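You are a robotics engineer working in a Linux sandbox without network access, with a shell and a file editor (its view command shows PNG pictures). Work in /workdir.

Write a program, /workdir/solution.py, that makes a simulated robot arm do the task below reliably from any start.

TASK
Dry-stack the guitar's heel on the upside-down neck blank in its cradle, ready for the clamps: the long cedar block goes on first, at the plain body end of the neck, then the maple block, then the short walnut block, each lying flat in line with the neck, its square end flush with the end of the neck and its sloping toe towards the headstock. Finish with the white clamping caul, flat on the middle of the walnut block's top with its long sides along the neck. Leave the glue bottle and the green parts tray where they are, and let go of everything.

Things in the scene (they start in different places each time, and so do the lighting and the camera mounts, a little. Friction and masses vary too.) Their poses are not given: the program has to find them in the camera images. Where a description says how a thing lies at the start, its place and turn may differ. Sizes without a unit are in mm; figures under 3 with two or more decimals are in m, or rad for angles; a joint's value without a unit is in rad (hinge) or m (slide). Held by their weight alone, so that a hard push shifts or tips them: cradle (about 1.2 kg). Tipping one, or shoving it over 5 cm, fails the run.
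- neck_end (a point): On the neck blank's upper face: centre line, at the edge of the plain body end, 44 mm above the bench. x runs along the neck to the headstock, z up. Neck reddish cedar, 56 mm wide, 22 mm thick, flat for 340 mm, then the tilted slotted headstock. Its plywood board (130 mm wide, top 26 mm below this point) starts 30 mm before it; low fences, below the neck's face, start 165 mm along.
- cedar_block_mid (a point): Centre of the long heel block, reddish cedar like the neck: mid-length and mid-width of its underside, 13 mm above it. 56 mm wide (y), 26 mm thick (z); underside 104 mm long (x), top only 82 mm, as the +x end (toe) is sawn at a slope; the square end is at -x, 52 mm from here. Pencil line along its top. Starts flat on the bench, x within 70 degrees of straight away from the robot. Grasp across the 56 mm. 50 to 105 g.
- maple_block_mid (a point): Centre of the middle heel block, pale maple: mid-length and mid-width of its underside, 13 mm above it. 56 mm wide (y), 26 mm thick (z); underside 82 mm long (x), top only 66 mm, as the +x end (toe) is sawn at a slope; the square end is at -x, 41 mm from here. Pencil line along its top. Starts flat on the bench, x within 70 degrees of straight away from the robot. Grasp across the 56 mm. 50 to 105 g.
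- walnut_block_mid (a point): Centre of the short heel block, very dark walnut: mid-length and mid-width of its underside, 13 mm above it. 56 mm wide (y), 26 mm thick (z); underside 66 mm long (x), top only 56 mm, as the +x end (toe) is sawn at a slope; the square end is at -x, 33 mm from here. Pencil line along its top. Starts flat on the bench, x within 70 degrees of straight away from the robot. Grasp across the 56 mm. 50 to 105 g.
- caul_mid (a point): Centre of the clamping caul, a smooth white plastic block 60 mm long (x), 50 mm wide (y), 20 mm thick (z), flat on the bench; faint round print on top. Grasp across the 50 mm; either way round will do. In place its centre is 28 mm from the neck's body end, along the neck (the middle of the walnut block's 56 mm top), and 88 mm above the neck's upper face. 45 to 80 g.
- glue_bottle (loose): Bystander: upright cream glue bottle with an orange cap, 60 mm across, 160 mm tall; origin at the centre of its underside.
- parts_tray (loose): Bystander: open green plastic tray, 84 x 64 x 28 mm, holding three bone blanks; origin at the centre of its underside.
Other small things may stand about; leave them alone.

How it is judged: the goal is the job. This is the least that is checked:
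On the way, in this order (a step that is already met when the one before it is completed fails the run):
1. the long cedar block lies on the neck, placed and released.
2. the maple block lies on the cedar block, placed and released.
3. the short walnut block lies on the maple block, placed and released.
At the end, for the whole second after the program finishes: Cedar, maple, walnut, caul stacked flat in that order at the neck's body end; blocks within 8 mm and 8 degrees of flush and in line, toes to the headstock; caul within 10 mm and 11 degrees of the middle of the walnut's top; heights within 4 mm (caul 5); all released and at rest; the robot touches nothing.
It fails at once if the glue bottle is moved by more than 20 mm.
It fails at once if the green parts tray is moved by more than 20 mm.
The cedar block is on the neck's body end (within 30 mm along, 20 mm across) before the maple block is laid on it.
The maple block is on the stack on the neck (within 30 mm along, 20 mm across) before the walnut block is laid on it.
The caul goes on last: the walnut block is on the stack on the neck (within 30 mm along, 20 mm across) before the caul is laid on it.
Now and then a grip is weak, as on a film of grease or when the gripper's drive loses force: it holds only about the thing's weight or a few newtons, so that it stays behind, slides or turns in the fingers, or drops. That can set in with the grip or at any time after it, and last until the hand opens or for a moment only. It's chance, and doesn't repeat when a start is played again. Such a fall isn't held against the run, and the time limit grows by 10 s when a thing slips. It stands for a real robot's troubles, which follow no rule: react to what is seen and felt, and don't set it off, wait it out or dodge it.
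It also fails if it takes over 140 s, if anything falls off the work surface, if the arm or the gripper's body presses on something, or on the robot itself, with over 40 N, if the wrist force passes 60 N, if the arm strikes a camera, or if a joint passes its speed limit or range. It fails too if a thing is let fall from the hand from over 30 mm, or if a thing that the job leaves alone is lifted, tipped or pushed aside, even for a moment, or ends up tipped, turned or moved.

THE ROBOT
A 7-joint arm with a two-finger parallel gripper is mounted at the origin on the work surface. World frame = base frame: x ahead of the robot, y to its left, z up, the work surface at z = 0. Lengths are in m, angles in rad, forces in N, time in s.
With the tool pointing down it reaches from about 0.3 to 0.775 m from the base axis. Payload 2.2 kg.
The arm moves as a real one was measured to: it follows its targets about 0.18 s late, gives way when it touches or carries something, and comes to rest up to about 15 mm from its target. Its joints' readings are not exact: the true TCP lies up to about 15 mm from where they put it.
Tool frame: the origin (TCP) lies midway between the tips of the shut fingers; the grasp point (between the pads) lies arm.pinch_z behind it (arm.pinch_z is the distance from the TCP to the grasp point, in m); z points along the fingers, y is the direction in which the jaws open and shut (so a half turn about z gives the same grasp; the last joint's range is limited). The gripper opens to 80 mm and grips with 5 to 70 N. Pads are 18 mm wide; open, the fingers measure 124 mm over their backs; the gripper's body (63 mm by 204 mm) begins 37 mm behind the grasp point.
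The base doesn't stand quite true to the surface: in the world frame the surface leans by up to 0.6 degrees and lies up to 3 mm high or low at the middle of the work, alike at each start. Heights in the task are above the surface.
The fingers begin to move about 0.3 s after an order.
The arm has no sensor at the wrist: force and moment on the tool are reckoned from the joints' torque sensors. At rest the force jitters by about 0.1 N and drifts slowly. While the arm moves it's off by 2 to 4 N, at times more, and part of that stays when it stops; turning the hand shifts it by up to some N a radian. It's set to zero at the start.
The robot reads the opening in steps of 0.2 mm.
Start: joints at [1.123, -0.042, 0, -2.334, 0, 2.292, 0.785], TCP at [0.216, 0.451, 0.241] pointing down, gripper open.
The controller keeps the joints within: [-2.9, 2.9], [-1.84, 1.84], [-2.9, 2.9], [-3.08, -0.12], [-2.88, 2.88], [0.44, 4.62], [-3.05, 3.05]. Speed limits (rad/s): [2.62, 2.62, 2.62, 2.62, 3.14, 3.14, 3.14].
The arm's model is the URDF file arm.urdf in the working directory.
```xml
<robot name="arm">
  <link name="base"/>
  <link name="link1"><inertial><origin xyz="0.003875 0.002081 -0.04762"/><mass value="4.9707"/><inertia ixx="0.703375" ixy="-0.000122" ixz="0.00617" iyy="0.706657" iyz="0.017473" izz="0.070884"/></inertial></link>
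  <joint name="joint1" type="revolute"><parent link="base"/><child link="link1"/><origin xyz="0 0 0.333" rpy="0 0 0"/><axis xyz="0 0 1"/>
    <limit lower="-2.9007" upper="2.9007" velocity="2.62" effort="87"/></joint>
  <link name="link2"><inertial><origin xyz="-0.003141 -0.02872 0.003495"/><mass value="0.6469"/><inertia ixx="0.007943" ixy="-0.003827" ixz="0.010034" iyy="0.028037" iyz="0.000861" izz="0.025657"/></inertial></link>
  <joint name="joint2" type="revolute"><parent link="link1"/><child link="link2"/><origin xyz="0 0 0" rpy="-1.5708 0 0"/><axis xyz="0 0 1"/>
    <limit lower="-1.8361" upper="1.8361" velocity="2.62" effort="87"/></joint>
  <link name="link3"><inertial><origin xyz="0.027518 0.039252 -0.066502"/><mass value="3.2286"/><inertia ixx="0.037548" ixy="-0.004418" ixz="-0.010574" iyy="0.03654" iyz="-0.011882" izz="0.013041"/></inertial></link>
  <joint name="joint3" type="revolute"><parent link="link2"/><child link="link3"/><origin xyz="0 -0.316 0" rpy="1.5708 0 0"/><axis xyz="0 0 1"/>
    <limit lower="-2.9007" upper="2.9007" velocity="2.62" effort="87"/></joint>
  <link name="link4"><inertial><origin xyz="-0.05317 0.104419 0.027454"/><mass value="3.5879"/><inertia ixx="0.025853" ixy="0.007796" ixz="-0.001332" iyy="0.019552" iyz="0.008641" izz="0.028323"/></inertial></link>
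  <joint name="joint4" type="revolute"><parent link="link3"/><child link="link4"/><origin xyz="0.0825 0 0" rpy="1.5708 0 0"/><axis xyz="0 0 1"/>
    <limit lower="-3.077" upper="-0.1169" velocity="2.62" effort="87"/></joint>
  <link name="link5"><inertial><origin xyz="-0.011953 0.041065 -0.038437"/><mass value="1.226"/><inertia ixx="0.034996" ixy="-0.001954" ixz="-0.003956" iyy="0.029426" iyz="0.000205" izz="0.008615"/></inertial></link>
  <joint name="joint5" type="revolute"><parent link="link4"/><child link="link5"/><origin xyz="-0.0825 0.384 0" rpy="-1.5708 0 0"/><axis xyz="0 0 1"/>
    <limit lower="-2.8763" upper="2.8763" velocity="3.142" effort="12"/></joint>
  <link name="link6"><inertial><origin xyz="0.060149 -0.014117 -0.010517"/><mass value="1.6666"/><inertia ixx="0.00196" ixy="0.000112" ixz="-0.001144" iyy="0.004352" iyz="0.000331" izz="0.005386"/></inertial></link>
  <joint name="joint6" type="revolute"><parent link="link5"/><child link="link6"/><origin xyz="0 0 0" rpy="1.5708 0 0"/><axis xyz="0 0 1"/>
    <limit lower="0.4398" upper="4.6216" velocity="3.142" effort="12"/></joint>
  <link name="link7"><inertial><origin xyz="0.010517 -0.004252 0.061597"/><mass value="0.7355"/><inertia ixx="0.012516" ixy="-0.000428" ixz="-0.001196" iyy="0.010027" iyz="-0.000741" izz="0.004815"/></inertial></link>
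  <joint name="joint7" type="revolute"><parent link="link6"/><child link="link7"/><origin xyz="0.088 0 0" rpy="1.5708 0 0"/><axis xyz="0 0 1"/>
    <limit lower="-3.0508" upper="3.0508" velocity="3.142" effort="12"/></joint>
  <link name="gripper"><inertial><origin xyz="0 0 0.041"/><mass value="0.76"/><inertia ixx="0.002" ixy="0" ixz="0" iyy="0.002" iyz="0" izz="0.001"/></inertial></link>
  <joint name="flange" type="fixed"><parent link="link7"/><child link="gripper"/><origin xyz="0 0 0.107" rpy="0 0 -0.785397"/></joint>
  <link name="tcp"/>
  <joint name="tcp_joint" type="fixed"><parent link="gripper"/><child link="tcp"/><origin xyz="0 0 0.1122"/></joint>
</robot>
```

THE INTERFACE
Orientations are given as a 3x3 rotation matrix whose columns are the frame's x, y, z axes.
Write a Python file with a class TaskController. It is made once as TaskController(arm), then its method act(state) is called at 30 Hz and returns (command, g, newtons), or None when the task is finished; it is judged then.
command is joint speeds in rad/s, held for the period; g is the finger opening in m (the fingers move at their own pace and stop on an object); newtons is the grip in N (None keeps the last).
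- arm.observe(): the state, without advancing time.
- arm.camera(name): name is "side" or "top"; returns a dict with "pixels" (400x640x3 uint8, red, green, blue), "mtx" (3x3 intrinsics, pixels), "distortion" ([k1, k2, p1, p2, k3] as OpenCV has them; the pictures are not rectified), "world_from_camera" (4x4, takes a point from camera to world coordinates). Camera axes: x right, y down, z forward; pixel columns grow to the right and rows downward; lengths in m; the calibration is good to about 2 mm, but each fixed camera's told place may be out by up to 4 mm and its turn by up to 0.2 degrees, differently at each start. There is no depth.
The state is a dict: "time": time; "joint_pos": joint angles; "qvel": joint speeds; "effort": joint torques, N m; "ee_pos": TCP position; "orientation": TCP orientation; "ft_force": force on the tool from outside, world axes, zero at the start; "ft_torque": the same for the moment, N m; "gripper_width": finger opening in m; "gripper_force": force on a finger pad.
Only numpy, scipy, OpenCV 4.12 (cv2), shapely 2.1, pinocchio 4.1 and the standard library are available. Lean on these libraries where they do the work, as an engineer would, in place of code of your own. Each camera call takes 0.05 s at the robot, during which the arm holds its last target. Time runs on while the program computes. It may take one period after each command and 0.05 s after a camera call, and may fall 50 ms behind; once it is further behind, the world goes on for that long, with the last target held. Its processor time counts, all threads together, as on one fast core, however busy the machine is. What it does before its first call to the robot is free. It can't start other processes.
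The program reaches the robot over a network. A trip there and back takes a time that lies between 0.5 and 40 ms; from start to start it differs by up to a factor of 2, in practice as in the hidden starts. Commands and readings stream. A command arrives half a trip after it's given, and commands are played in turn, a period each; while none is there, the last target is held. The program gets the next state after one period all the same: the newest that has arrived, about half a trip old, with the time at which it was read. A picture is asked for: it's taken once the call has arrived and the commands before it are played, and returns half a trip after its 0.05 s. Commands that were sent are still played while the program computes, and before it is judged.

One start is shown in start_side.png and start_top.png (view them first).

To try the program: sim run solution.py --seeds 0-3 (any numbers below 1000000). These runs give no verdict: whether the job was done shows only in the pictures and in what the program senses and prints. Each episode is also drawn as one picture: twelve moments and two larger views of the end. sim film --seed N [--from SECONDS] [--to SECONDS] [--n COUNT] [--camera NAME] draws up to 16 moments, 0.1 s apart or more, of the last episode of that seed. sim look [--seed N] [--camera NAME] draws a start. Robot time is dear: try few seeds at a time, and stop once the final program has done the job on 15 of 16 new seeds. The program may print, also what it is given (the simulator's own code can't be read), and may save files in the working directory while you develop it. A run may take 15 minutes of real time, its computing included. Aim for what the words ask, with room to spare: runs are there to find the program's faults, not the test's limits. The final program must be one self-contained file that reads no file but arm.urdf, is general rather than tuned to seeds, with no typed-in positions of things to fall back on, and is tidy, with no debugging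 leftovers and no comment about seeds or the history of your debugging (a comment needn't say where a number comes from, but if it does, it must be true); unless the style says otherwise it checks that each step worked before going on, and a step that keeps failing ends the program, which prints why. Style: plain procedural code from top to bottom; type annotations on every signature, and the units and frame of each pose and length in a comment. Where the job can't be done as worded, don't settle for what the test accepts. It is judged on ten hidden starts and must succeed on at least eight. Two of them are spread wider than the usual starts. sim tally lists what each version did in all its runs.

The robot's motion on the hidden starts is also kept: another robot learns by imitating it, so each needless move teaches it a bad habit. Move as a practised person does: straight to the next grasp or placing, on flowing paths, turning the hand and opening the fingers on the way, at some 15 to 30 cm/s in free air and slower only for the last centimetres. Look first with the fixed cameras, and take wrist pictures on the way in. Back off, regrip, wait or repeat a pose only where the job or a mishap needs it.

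View /workdir/start_side.png

View /workdir/start_top.png

```bash
cd /workdir; ls -la; sim --help; sim run --help; sim look --help; sim film --help; nproc; python3 -V
```

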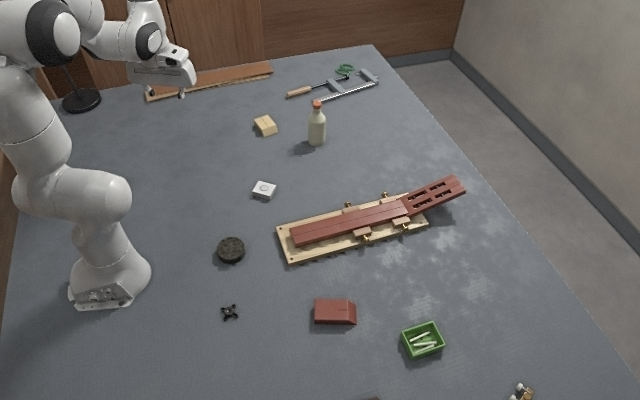

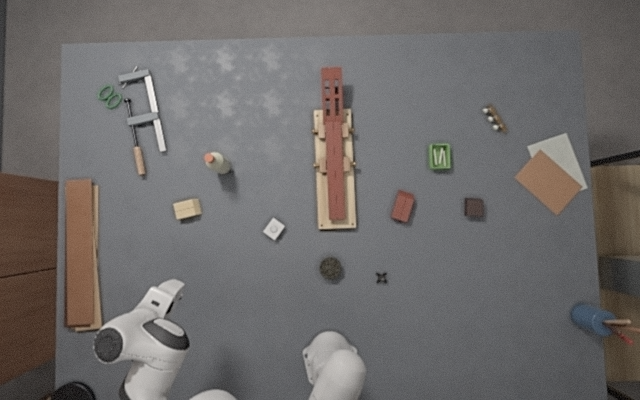

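```text
total 692
drwxr-xr-x  3 agent agent   4096 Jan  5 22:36 .
drwxr-xr-x 23 root  root    4096 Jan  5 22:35 ..
-rw-r--r--  1 agent agent   3568 Jan  1  1970 arm.urdf
drwxr-xr-x  2 agent agent   4096 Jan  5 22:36 pics
-rw-r--r--  1 agent agent 325060 Jan  1  1970 start_side.png
-rw-r--r--  1 agent agent 360965 Jan  1  1970 start_top.png
usage: sim [-h] {run,look,film,tally} ...

positional arguments:
  {run,look,film,tally}

options:
  -h, --help            show this help message and exit
usage: sim run [-h] [--seeds SEEDS] [--film] program

positional arguments:
  program

options:
  -h, --help     show this help message and exit
  --seeds SEEDS
  --film
usage: sim look [-h] [--seed SEED] [--camera CAMERA]

options:
  -h, --help       show this help message and exit
  --seed SEED
  --camera CAMERA
usage: sim film [-h] [--seed SEED] [--from START] [--to STOP] [--n N]
                [--camera CAMERA]

options:
  -h, --help       show this help message and exit
  --seed SEED
  --from START
  --to STOP
  --n N
  --camera CAMERA
4
Python 3.13.15
```

```bash
cd /workdir; mkdir -p data dev; cat > dev/grab.py <<'E'
import numpy as np, pickle, time, os
class TaskController:
    def __init__(s, arm):
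        s.arm=arm
    def act(s, st):
        d={'st':st,'pinch':s.arm.pinch_z}
        for n in ('top','side'):
            d[n]=[s.arm.camera(n) for _ in range(3)]
        print(st, s.arm.pinch_z, [a for a in dir(s.arm) if not a.startswith('_')])
        for n in ('top','side'):
            print({k:v for k,v in d[n][0].items() if k!='pixels'})
        fn='/workdir/data/g_%d.pkl'%time.time_ns()
        print('FILE',fn)
        pickle.dump(d,open(fn,'wb'))
        return None
E
time sim run dev/grab.py --seeds 0-1; ls data pics; time sim look --seed 5; sim tally
```

```text
seed 0: ran (1.62 s)
  peaks (forces smoothed over 0.04 s; joint_speed as a share of its limit): {'wrist_N': 0.05, 'joint_speed': 0.0}
  printed:
    {'time': 0.0, 'joint_pos': array([ 1.12289676e+00, -4.05771556e-02,  1.06660662e-04, -2.33503685e+00,
            1.60375613e-07,  2.29241867e+00,  7.85406603e-01]), 'qvel': array([-0.00239388, -0.00062573, -0.0019223 , -0.00030554,  0.00105091,
            0.00332838,  0.00042459]), 'effort': array([-2.72010619e-01, -2.70165043e+01, -3.02709089e-01,  2.08777986e+01,
            4.67027617e-01,  2.31789972e+00,  2.01666708e-02]), 'ee_pos': array([0.21629654, 0.45030171, 0.2402721 ]), 'orientation': array([[ 4.32985038e-01,  9.01400678e-01, -8.79925273e-04],
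           [ 9.01398797e-01, -4.32985932e-01, -1.84161048e-03],
           [-2.04102420e-03,  4.22620147e-06, -9.99997917e-01]]), 'ft_force': array([0., 0., 0.]), 'ft_torque': array([-0.0014874 , -0.0009621 , -0.00223728]), 'gripper_force': 0.0, 'gripper_width': 0.080541} 0.0088 ['PlanningError', 'camera', 'observe', 'pinch_z']
    {'mtx': array([[352.23349418,   0.        , 321.29936312],
           [  0.        , 352.23349418, 199.32379073],
           [  0.        ,   0.        ,   1.        ]]), 'distortion': array([-0.00325063,  0.        ,  0.        ,  0.        ,  0.        ]), 'world_from_camera': array([[-5.92721928e-03, -9.98180459e-01,  6.00053216e-02,
             4.63136938e-01],
           [-9.99981982e-01,  5.97355716e-03,  5.92873023e-04,
            -8.00858425e-03],
           [-9.50239484e-04, -6.00007263e-02, -9.98197881e-01,
             1.22524921e+00],
           [ 0.00000000e+00,  0.00000000e+00,  0.00000000e+00,
             1.00000000e+00]])}
    {'mtx': array([[416.23156956,   0.        , 316.84759558],
           [  0.        , 416.23156956, 207.47217308],
           [  0.        ,   0.        ,   1.        ]]), 'distortion': array([-0.09397307,  0.        ,  0.        ,  0.        ,  0.        ]), 'world_from_camera': array([[ 0.94246929, -0.25909439,  0.21123859,  0.2954303 ],
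           [-0.33427026, -0.72308388,  0.60449408, -0.69419406],
           [-0.00387781, -0.64032788, -0.7680919 ,  0.93379604],
           [ 0.        ,  0.        ,  0.        ,  1.        ]])}
    FILE /workdir/data/g_1799188577309725094.pkl
seed 1: ran (1.62 s)
  peaks (forces smoothed over 0.04 s; joint_speed as a share of its limit): {'wrist_N': 0.05, 'joint_speed': 0.0}
  printed:
    {'time': 0.0, 'joint_pos': array([ 1.12290086e+00, -4.05733972e-02,  1.00941308e-04, -2.33504093e+00,
            1.31888713e-06,  2.29242952e+00,  7.85398497e-01]), 'qvel': array([-0.0020568 ,  0.00023033,  0.00247555,  0.00168861,  0.00134026,
            0.00157868,  0.00108499]), 'effort': array([-2.70991047e-01, -2.70089177e+01, -2.99061941e-01,  2.08868296e+01,
            4.73785650e-01,  2.32081350e+00,  2.00478853e-02]), 'ee_pos': array([0.21629728, 0.45030174, 0.24026942]), 'orientation': array([[ 4.32979878e-01,  9.01403157e-01, -8.79619730e-04],
           [ 9.01401282e-01, -4.32980772e-01, -1.83842135e-03],
           [-2.03801723e-03,  3.10909722e-06, -9.99997923e-01]]), 'ft_force': array([0., 0., 0.]), 'ft_torque': array([ 0.00220777, -0.00505128,  0.00149447]), 'gripper_force': 0.0, 'gripper_width': 0.080541} 0.0088 ['PlanningError', 'camera', 'observe', 'pinch_z']
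    {'mtx': array([[352.23349418,   0.        , 321.29936312],
           [  0.        , 352.23349418, 199.32379073],
           [  0.        ,   0.        ,   1.        ]]), 'distortion': array([-0.00325063,  0.        ,  0.        ,  0.        ,  0.        ]), 'world_from_camera': array([[-0.02023783, -0.99737825,  0.06947695,  0.44831558],
           [-0.99978671,  0.02047509,  0.00270437,  0.00173607],
           [-0.00411982, -0.0694074 , -0.99757989,  1.2480666 ],
           [ 0.        ,  0.        ,  0.        ,  1.        ]])}
    {'mtx': array([[416.23156956,   0.        , 316.84759558],
           [  0.        , 416.23156956, 207.47217308],
           [  0.        ,   0.        ,   1.        ]]), 'distortion': array([-0.09397307,  0.        ,  0.        ,  0.        ,  0.        ]), 'world_from_camera': array([[ 0.9331258 , -0.29395032,  0.2070494 ,  0.2950731 ],
           [-0.35851581, -0.71703633,  0.59776694, -0.67970282],
           [-0.02725184, -0.63202223, -0.77447094,  0.94802453],
           [ 0.        ,  0.        ,  0.        ,  1.        ]])}
    FILE /workdir/data/g_1799188577832341005.pkl
2 run
data:
g_1799188577309725094.pkl
g_1799188577832341005.pkl

pics:
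picture: /workdir/pics/look_1.png
version 1, dev/grab.py: 2 runs, on seeds 0-1; peak wrist force 0 N, highest fall 0 mm, largest shift of a thing to be left alone 0 mm
The program as it stands hasn't run.

real	0m4.632s
user	0m0.039s
sys	0m0.008s

real	0m2.059s
user	0m0.044s
sys	0m0.004s
```

```bash
cd /workdir; sed -i '/print(st/d;/print({k/s/print.*/pass/' dev/grab.py; sim run dev/grab.py --seeds 2-15 > /tmp/o.txt; python3 - <<'E'
import re,os,glob
t=open('/tmp/o.txt').read()
for s,f in re.findall(r'seed (\d+): ran.*?FILE (\S+)',t,re.S): os.rename(f,f'data/s{s}.pkl')
os.rename('data/g_1799188577309725094.pkl','data/s0.pkl');os.rename('data/g_1799188577832341005.pkl','data/s1.pkl')
import pickle,numpy as np,cv2
for n in('top','side'):
  for k in range(2):
    ims=[pickle.load(open(f'data/s{s}.pkl','rb'))[n][0]['pixels'][:,:,::-1] for s in range(8*k,8*k+8)]
    ims.append(ims[0]*0)
    cv2.imwrite(f'pics/m_{n}{k}.png',np.vstack([np.hstack(ims[i:i+3]) for i in(0,3,6)]))
E
ls data
```

View /workdir/pics/look_1.png

View /workdir/pics/m_top0.png

View /workdir/pics/m_top1.png

View /workdir/pics/m_side0.png

View /workdir/pics/m_side1.png

```text
s0.pkl
s1.pkl
s10.pkl
s11.pkl
s12.pkl
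s13.pkl
s14.pkl
s15.pkl
s2.pkl
s3.pkl
s4.pkl
s5.pkl
s6.pkl
s7.pkl
s8.pkl
s9.pkl
```

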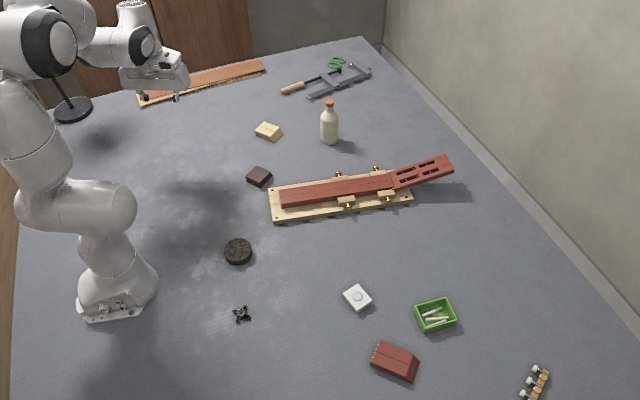

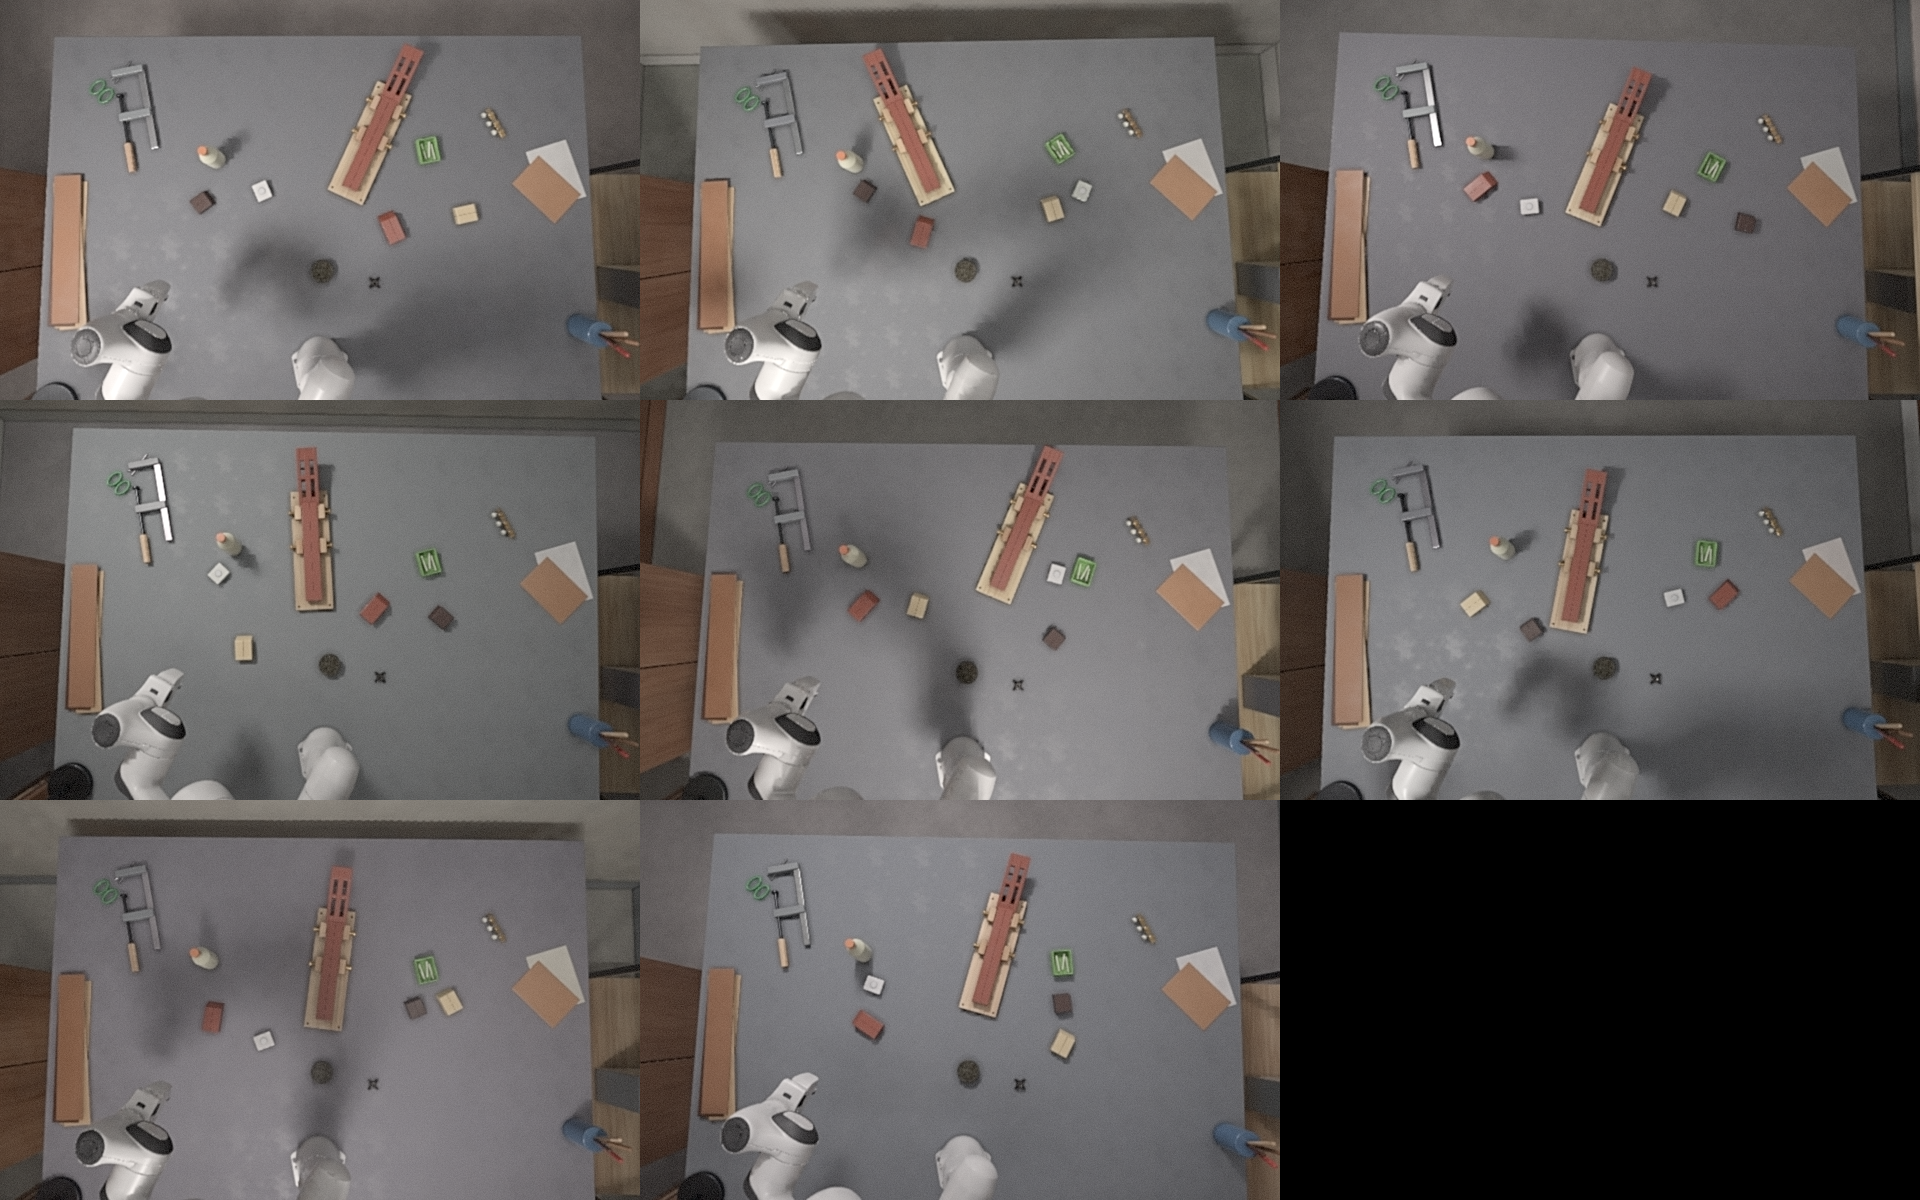

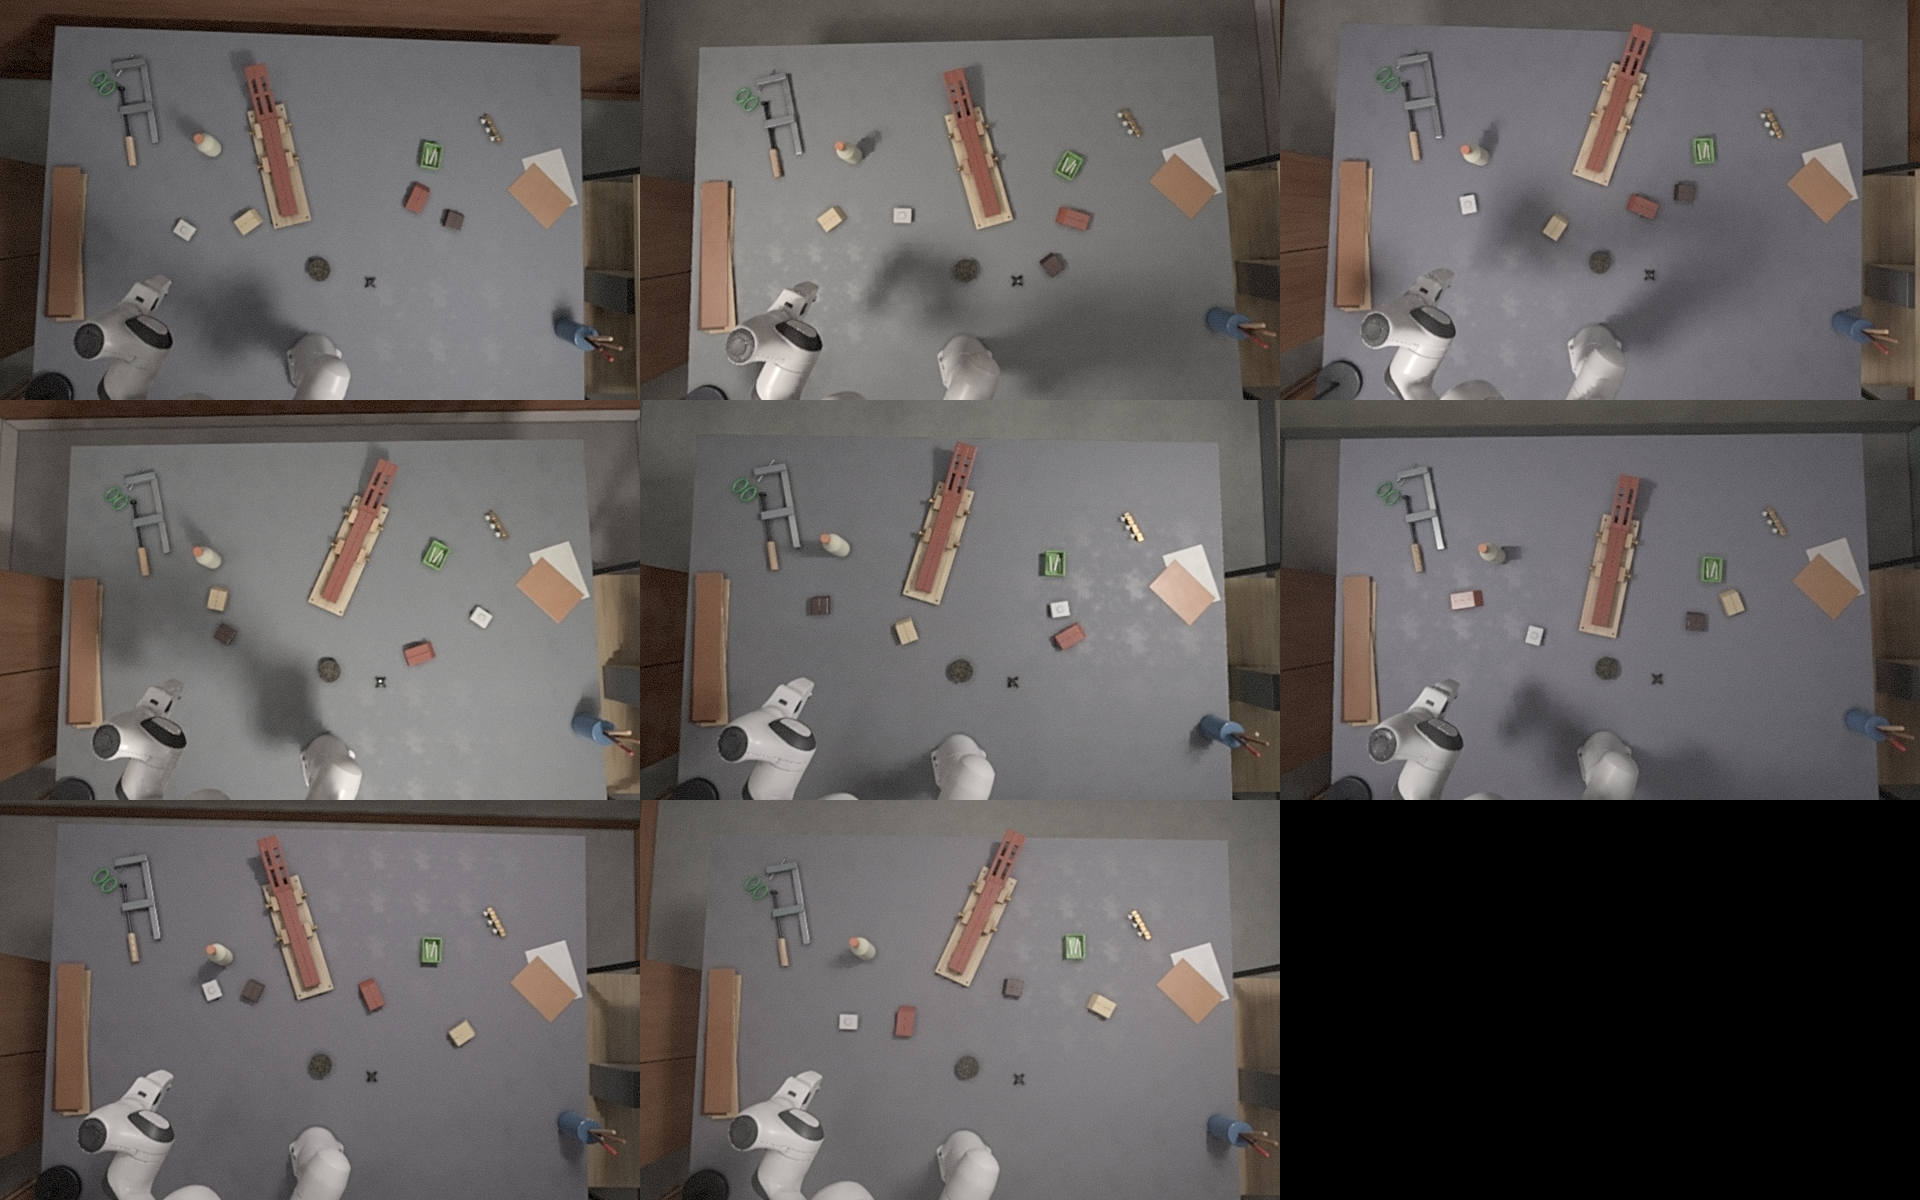

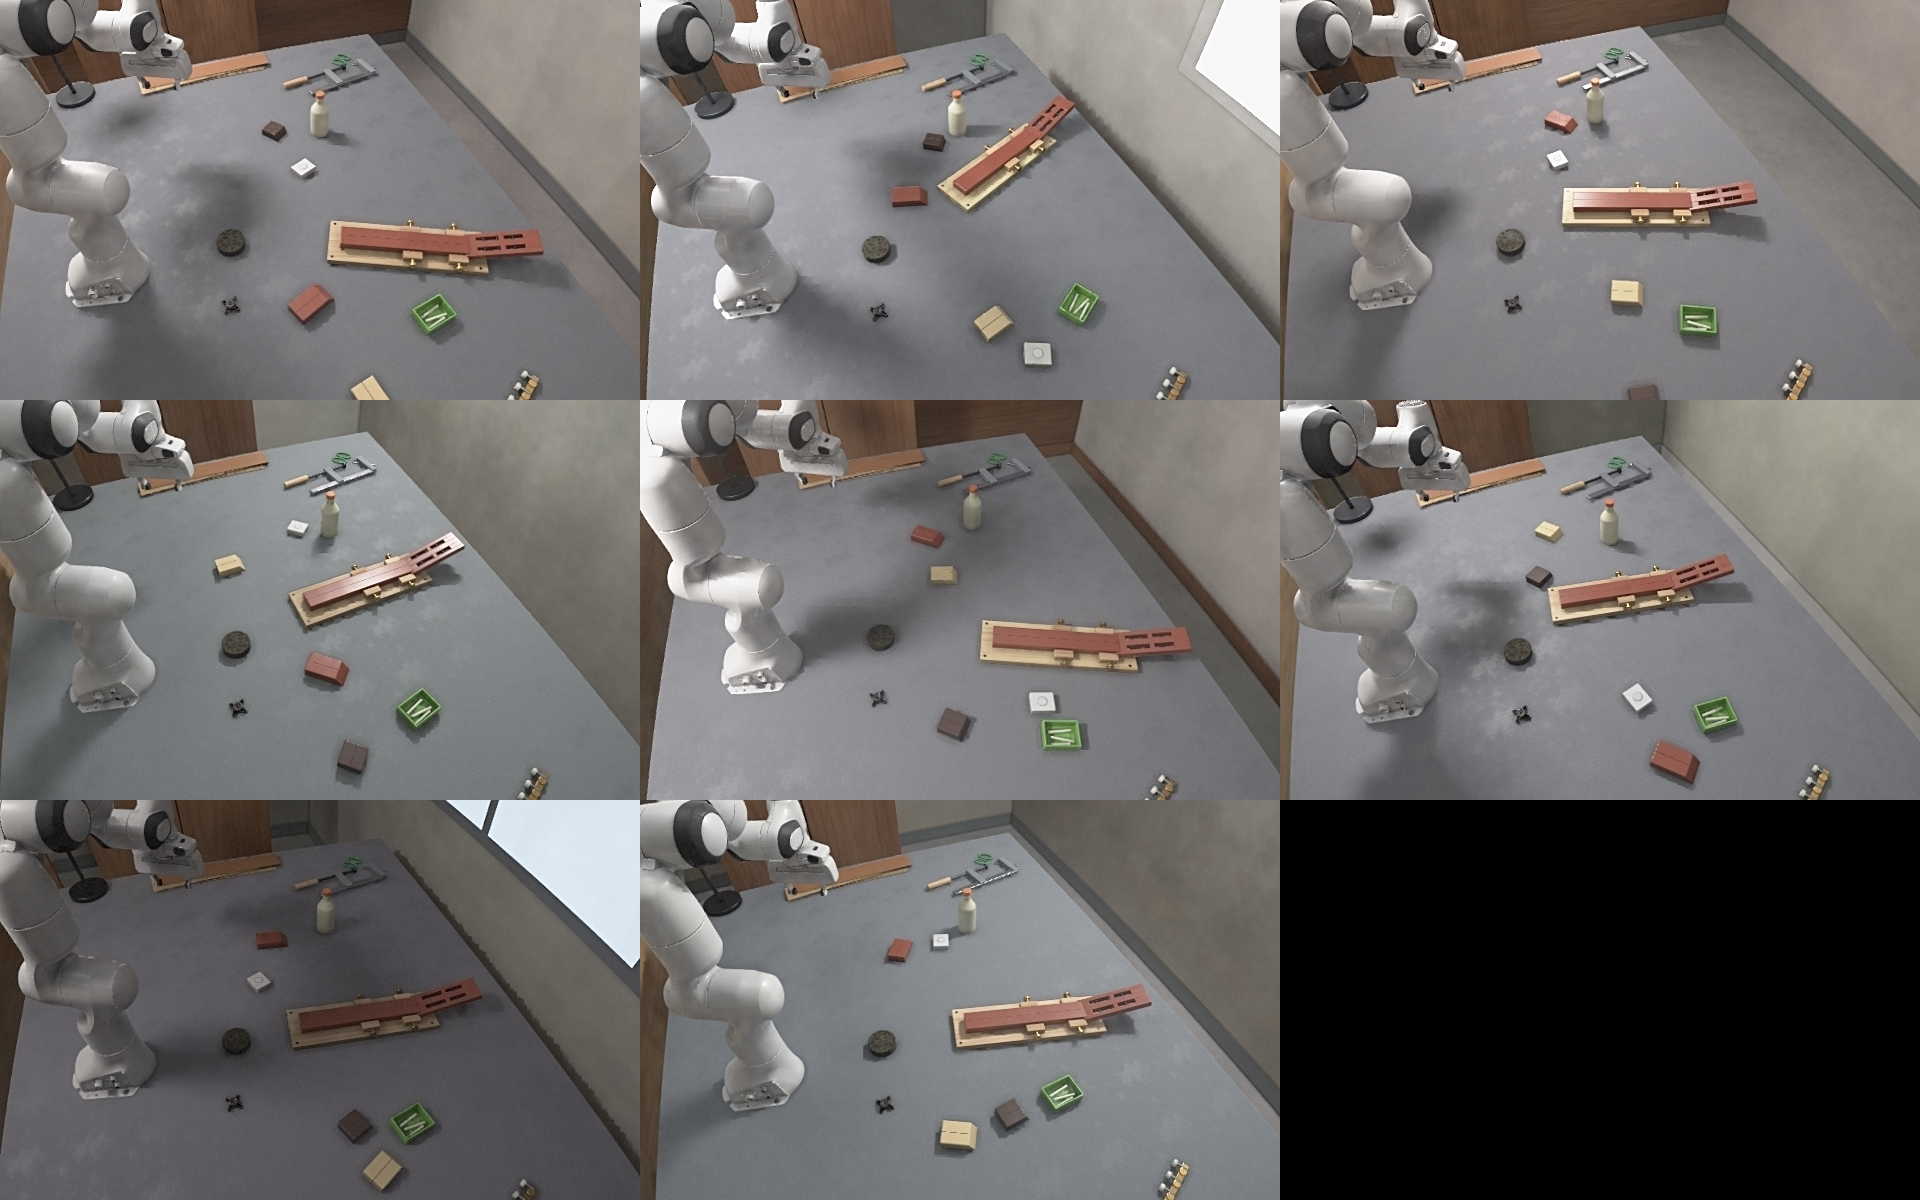

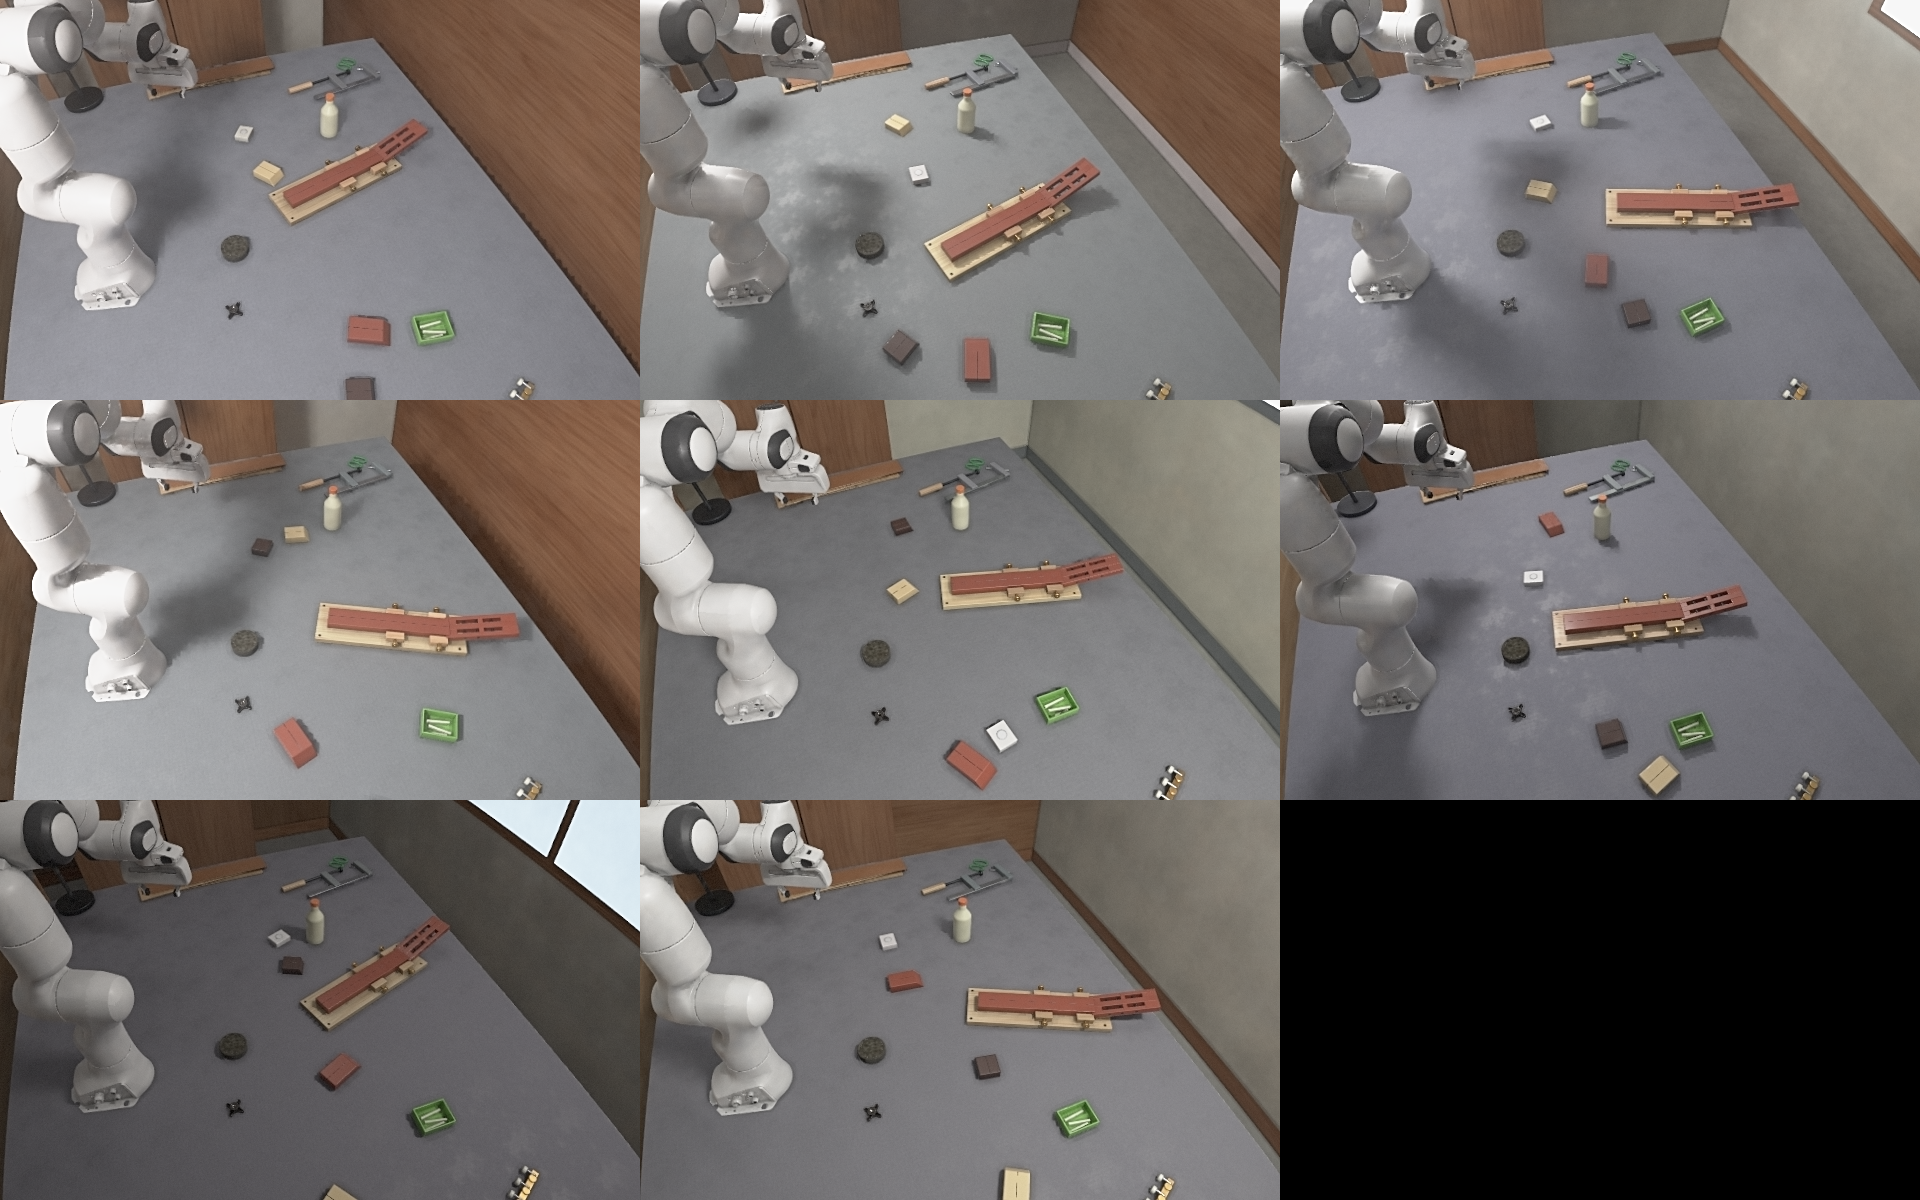

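```bash
cd /workdir; python3 - <<'E'
import pickle,numpy as np,cv2
L=lambda s:pickle.load(open(f'data/s{s}.pkl','rb'))
def crop(s,n,x,y,w=100,h=75,k=6,avg=True):
    d=L(s)[n]; im=np.mean([c['pixels'] for c in d],0).astype(np.uint8) if avg else d[0]['pixels']
    return cv2.resize(im[y:y+h,x:x+w,::-1],None,fx=k,fy=k,interpolation=cv2.INTER_CUBIC)
r1=np.hstack([crop(14,'top',190,135),crop(14,'top',290,135),crop(14,'top',100,260)])
r2=np.hstack([crop(7,'side',130,35),crop(7,'side',300,190),crop(7,'side',295,290)])
r3=np.hstack([crop(1,'top',180,140,avg=False),crop(1,'side',260,90,avg=False),crop(15,'top',340,150)])
cv2.imwrite('pics/z.png',np.vstack([r1,r2,r3]))
d=L(0)
for n in('top','side'):print(np.std(d[n][0]['pixels'].astype(float)-d[n][1]['pixels'])/1.414)
for s in range(16):print(L(s)['st']['joint_pos'].round(4),L(s)['st']['effort'].round(2))
E
```

View /workdir/pics/z.png

```text
3.0192946500473594
1.489266022697563
[ 1.1229e+00 -4.0600e-02  1.0000e-04 -2.3350e+00  0.0000e+00  2.2924e+00
  7.8540e-01] [-2.700e-01 -2.702e+01 -3.000e-01  2.088e+01  4.700e-01  2.320e+00
  2.000e-02]
[ 1.1229e+00 -4.0600e-02  1.0000e-04 -2.3350e+00  0.0000e+00  2.2924e+00
  7.8540e-01] [-2.700e-01 -2.701e+01 -3.000e-01  2.089e+01  4.700e-01  2.320e+00
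  2.000e-02]
[ 1.1229e+00 -4.0600e-02  1.0000e-04 -2.3350e+00 -0.0000e+00  2.2924e+00
  7.8540e-01] [-2.700e-01 -2.702e+01 -3.100e-01  2.088e+01  4.700e-01  2.320e+00
  1.000e-02]
[ 1.1229e+00 -4.0600e-02  1.0000e-04 -2.3350e+00  0.0000e+00  2.2924e+00
  7.8540e-01] [-2.600e-01 -2.701e+01 -3.100e-01  2.087e+01  4.700e-01  2.320e+00
  2.000e-02]
[ 1.1229e+00 -4.0600e-02  1.0000e-04 -2.3350e+00  0.0000e+00  2.2924e+00
  7.8540e-01] [-2.700e-01 -2.702e+01 -3.100e-01  2.088e+01  4.700e-01  2.330e+00
  1.000e-02]
[ 1.1229e+00 -4.0600e-02  1.0000e-04 -2.3350e+00  0.0000e+00  2.2924e+00
  7.8540e-01] [-2.700e-01 -2.702e+01 -3.000e-01  2.087e+01  4.600e-01  2.320e+00
  2.000e-02]
[ 1.1229e+00 -4.0600e-02  1.0000e-04 -2.3350e+00 -0.0000e+00  2.2924e+00
  7.8540e-01] [-2.600e-01 -2.701e+01 -3.000e-01  2.088e+01  4.600e-01  2.320e+00
  1.000e-02]
[ 1.1229e+00 -4.0600e-02  1.0000e-04 -2.3350e+00  0.0000e+00  2.2924e+00
  7.8540e-01] [-2.600e-01 -2.702e+01 -3.200e-01  2.089e+01  4.600e-01  2.310e+00
  2.000e-02]
[ 1.1229e+00 -4.0600e-02  1.0000e-04 -2.3350e+00  0.0000e+00  2.2924e+00
  7.8540e-01] [-2.600e-01 -2.702e+01 -3.100e-01  2.087e+01  4.700e-01  2.320e+00
  1.000e-02]
[ 1.1229e+00 -4.0600e-02  1.0000e-04 -2.3350e+00 -0.0000e+00  2.2924e+00
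  7.8540e-01] [-2.800e-01 -2.702e+01 -3.000e-01  2.088e+01  4.600e-01  2.310e+00
  1.000e-02]
[ 1.1229e+00 -4.0600e-02  1.0000e-04 -2.3350e+00  0.0000e+00  2.2924e+00
  7.8540e-01] [-2.600e-01 -2.701e+01 -3.100e-01  2.087e+01  4.700e-01  2.320e+00
  1.000e-02]
[ 1.1229e+00 -4.0600e-02  1.0000e-04 -2.3350e+00  0.0000e+00  2.2924e+00
  7.8540e-01] [-2.600e-01 -2.701e+01 -3.200e-01  2.088e+01  4.600e-01  2.310e+00
  2.000e-02]
[ 1.1229e+00 -4.0600e-02  1.0000e-04 -2.3350e+00  0.0000e+00  2.2924e+00
  7.8540e-01] [-2.700e-01 -2.703e+01 -3.000e-01  2.087e+01  4.500e-01  2.310e+00
  2.000e-02]
[ 1.1229e+00 -4.0600e-02  1.0000e-04 -2.3350e+00  0.0000e+00  2.2924e+00
  7.8540e-01] [-2.700e-01 -2.703e+01 -3.100e-01  2.088e+01  4.600e-01  2.310e+00
  2.000e-02]
[ 1.1229e+00 -4.0600e-02  1.0000e-04 -2.3350e+00  0.0000e+00  2.2924e+00
  7.8540e-01] [-2.600e-01 -2.702e+01 -3.000e-01  2.088e+01  4.700e-01  2.320e+00
  2.000e-02]
[ 1.1229e+00 -4.0600e-02  1.0000e-04 -2.3350e+00  0.0000e+00  2.2924e+00
  7.8540e-01] [-2.700e-01 -2.701e+01 -3.000e-01  2.088e+01  4.700e-01  2.310e+00
  1.000e-02]
```

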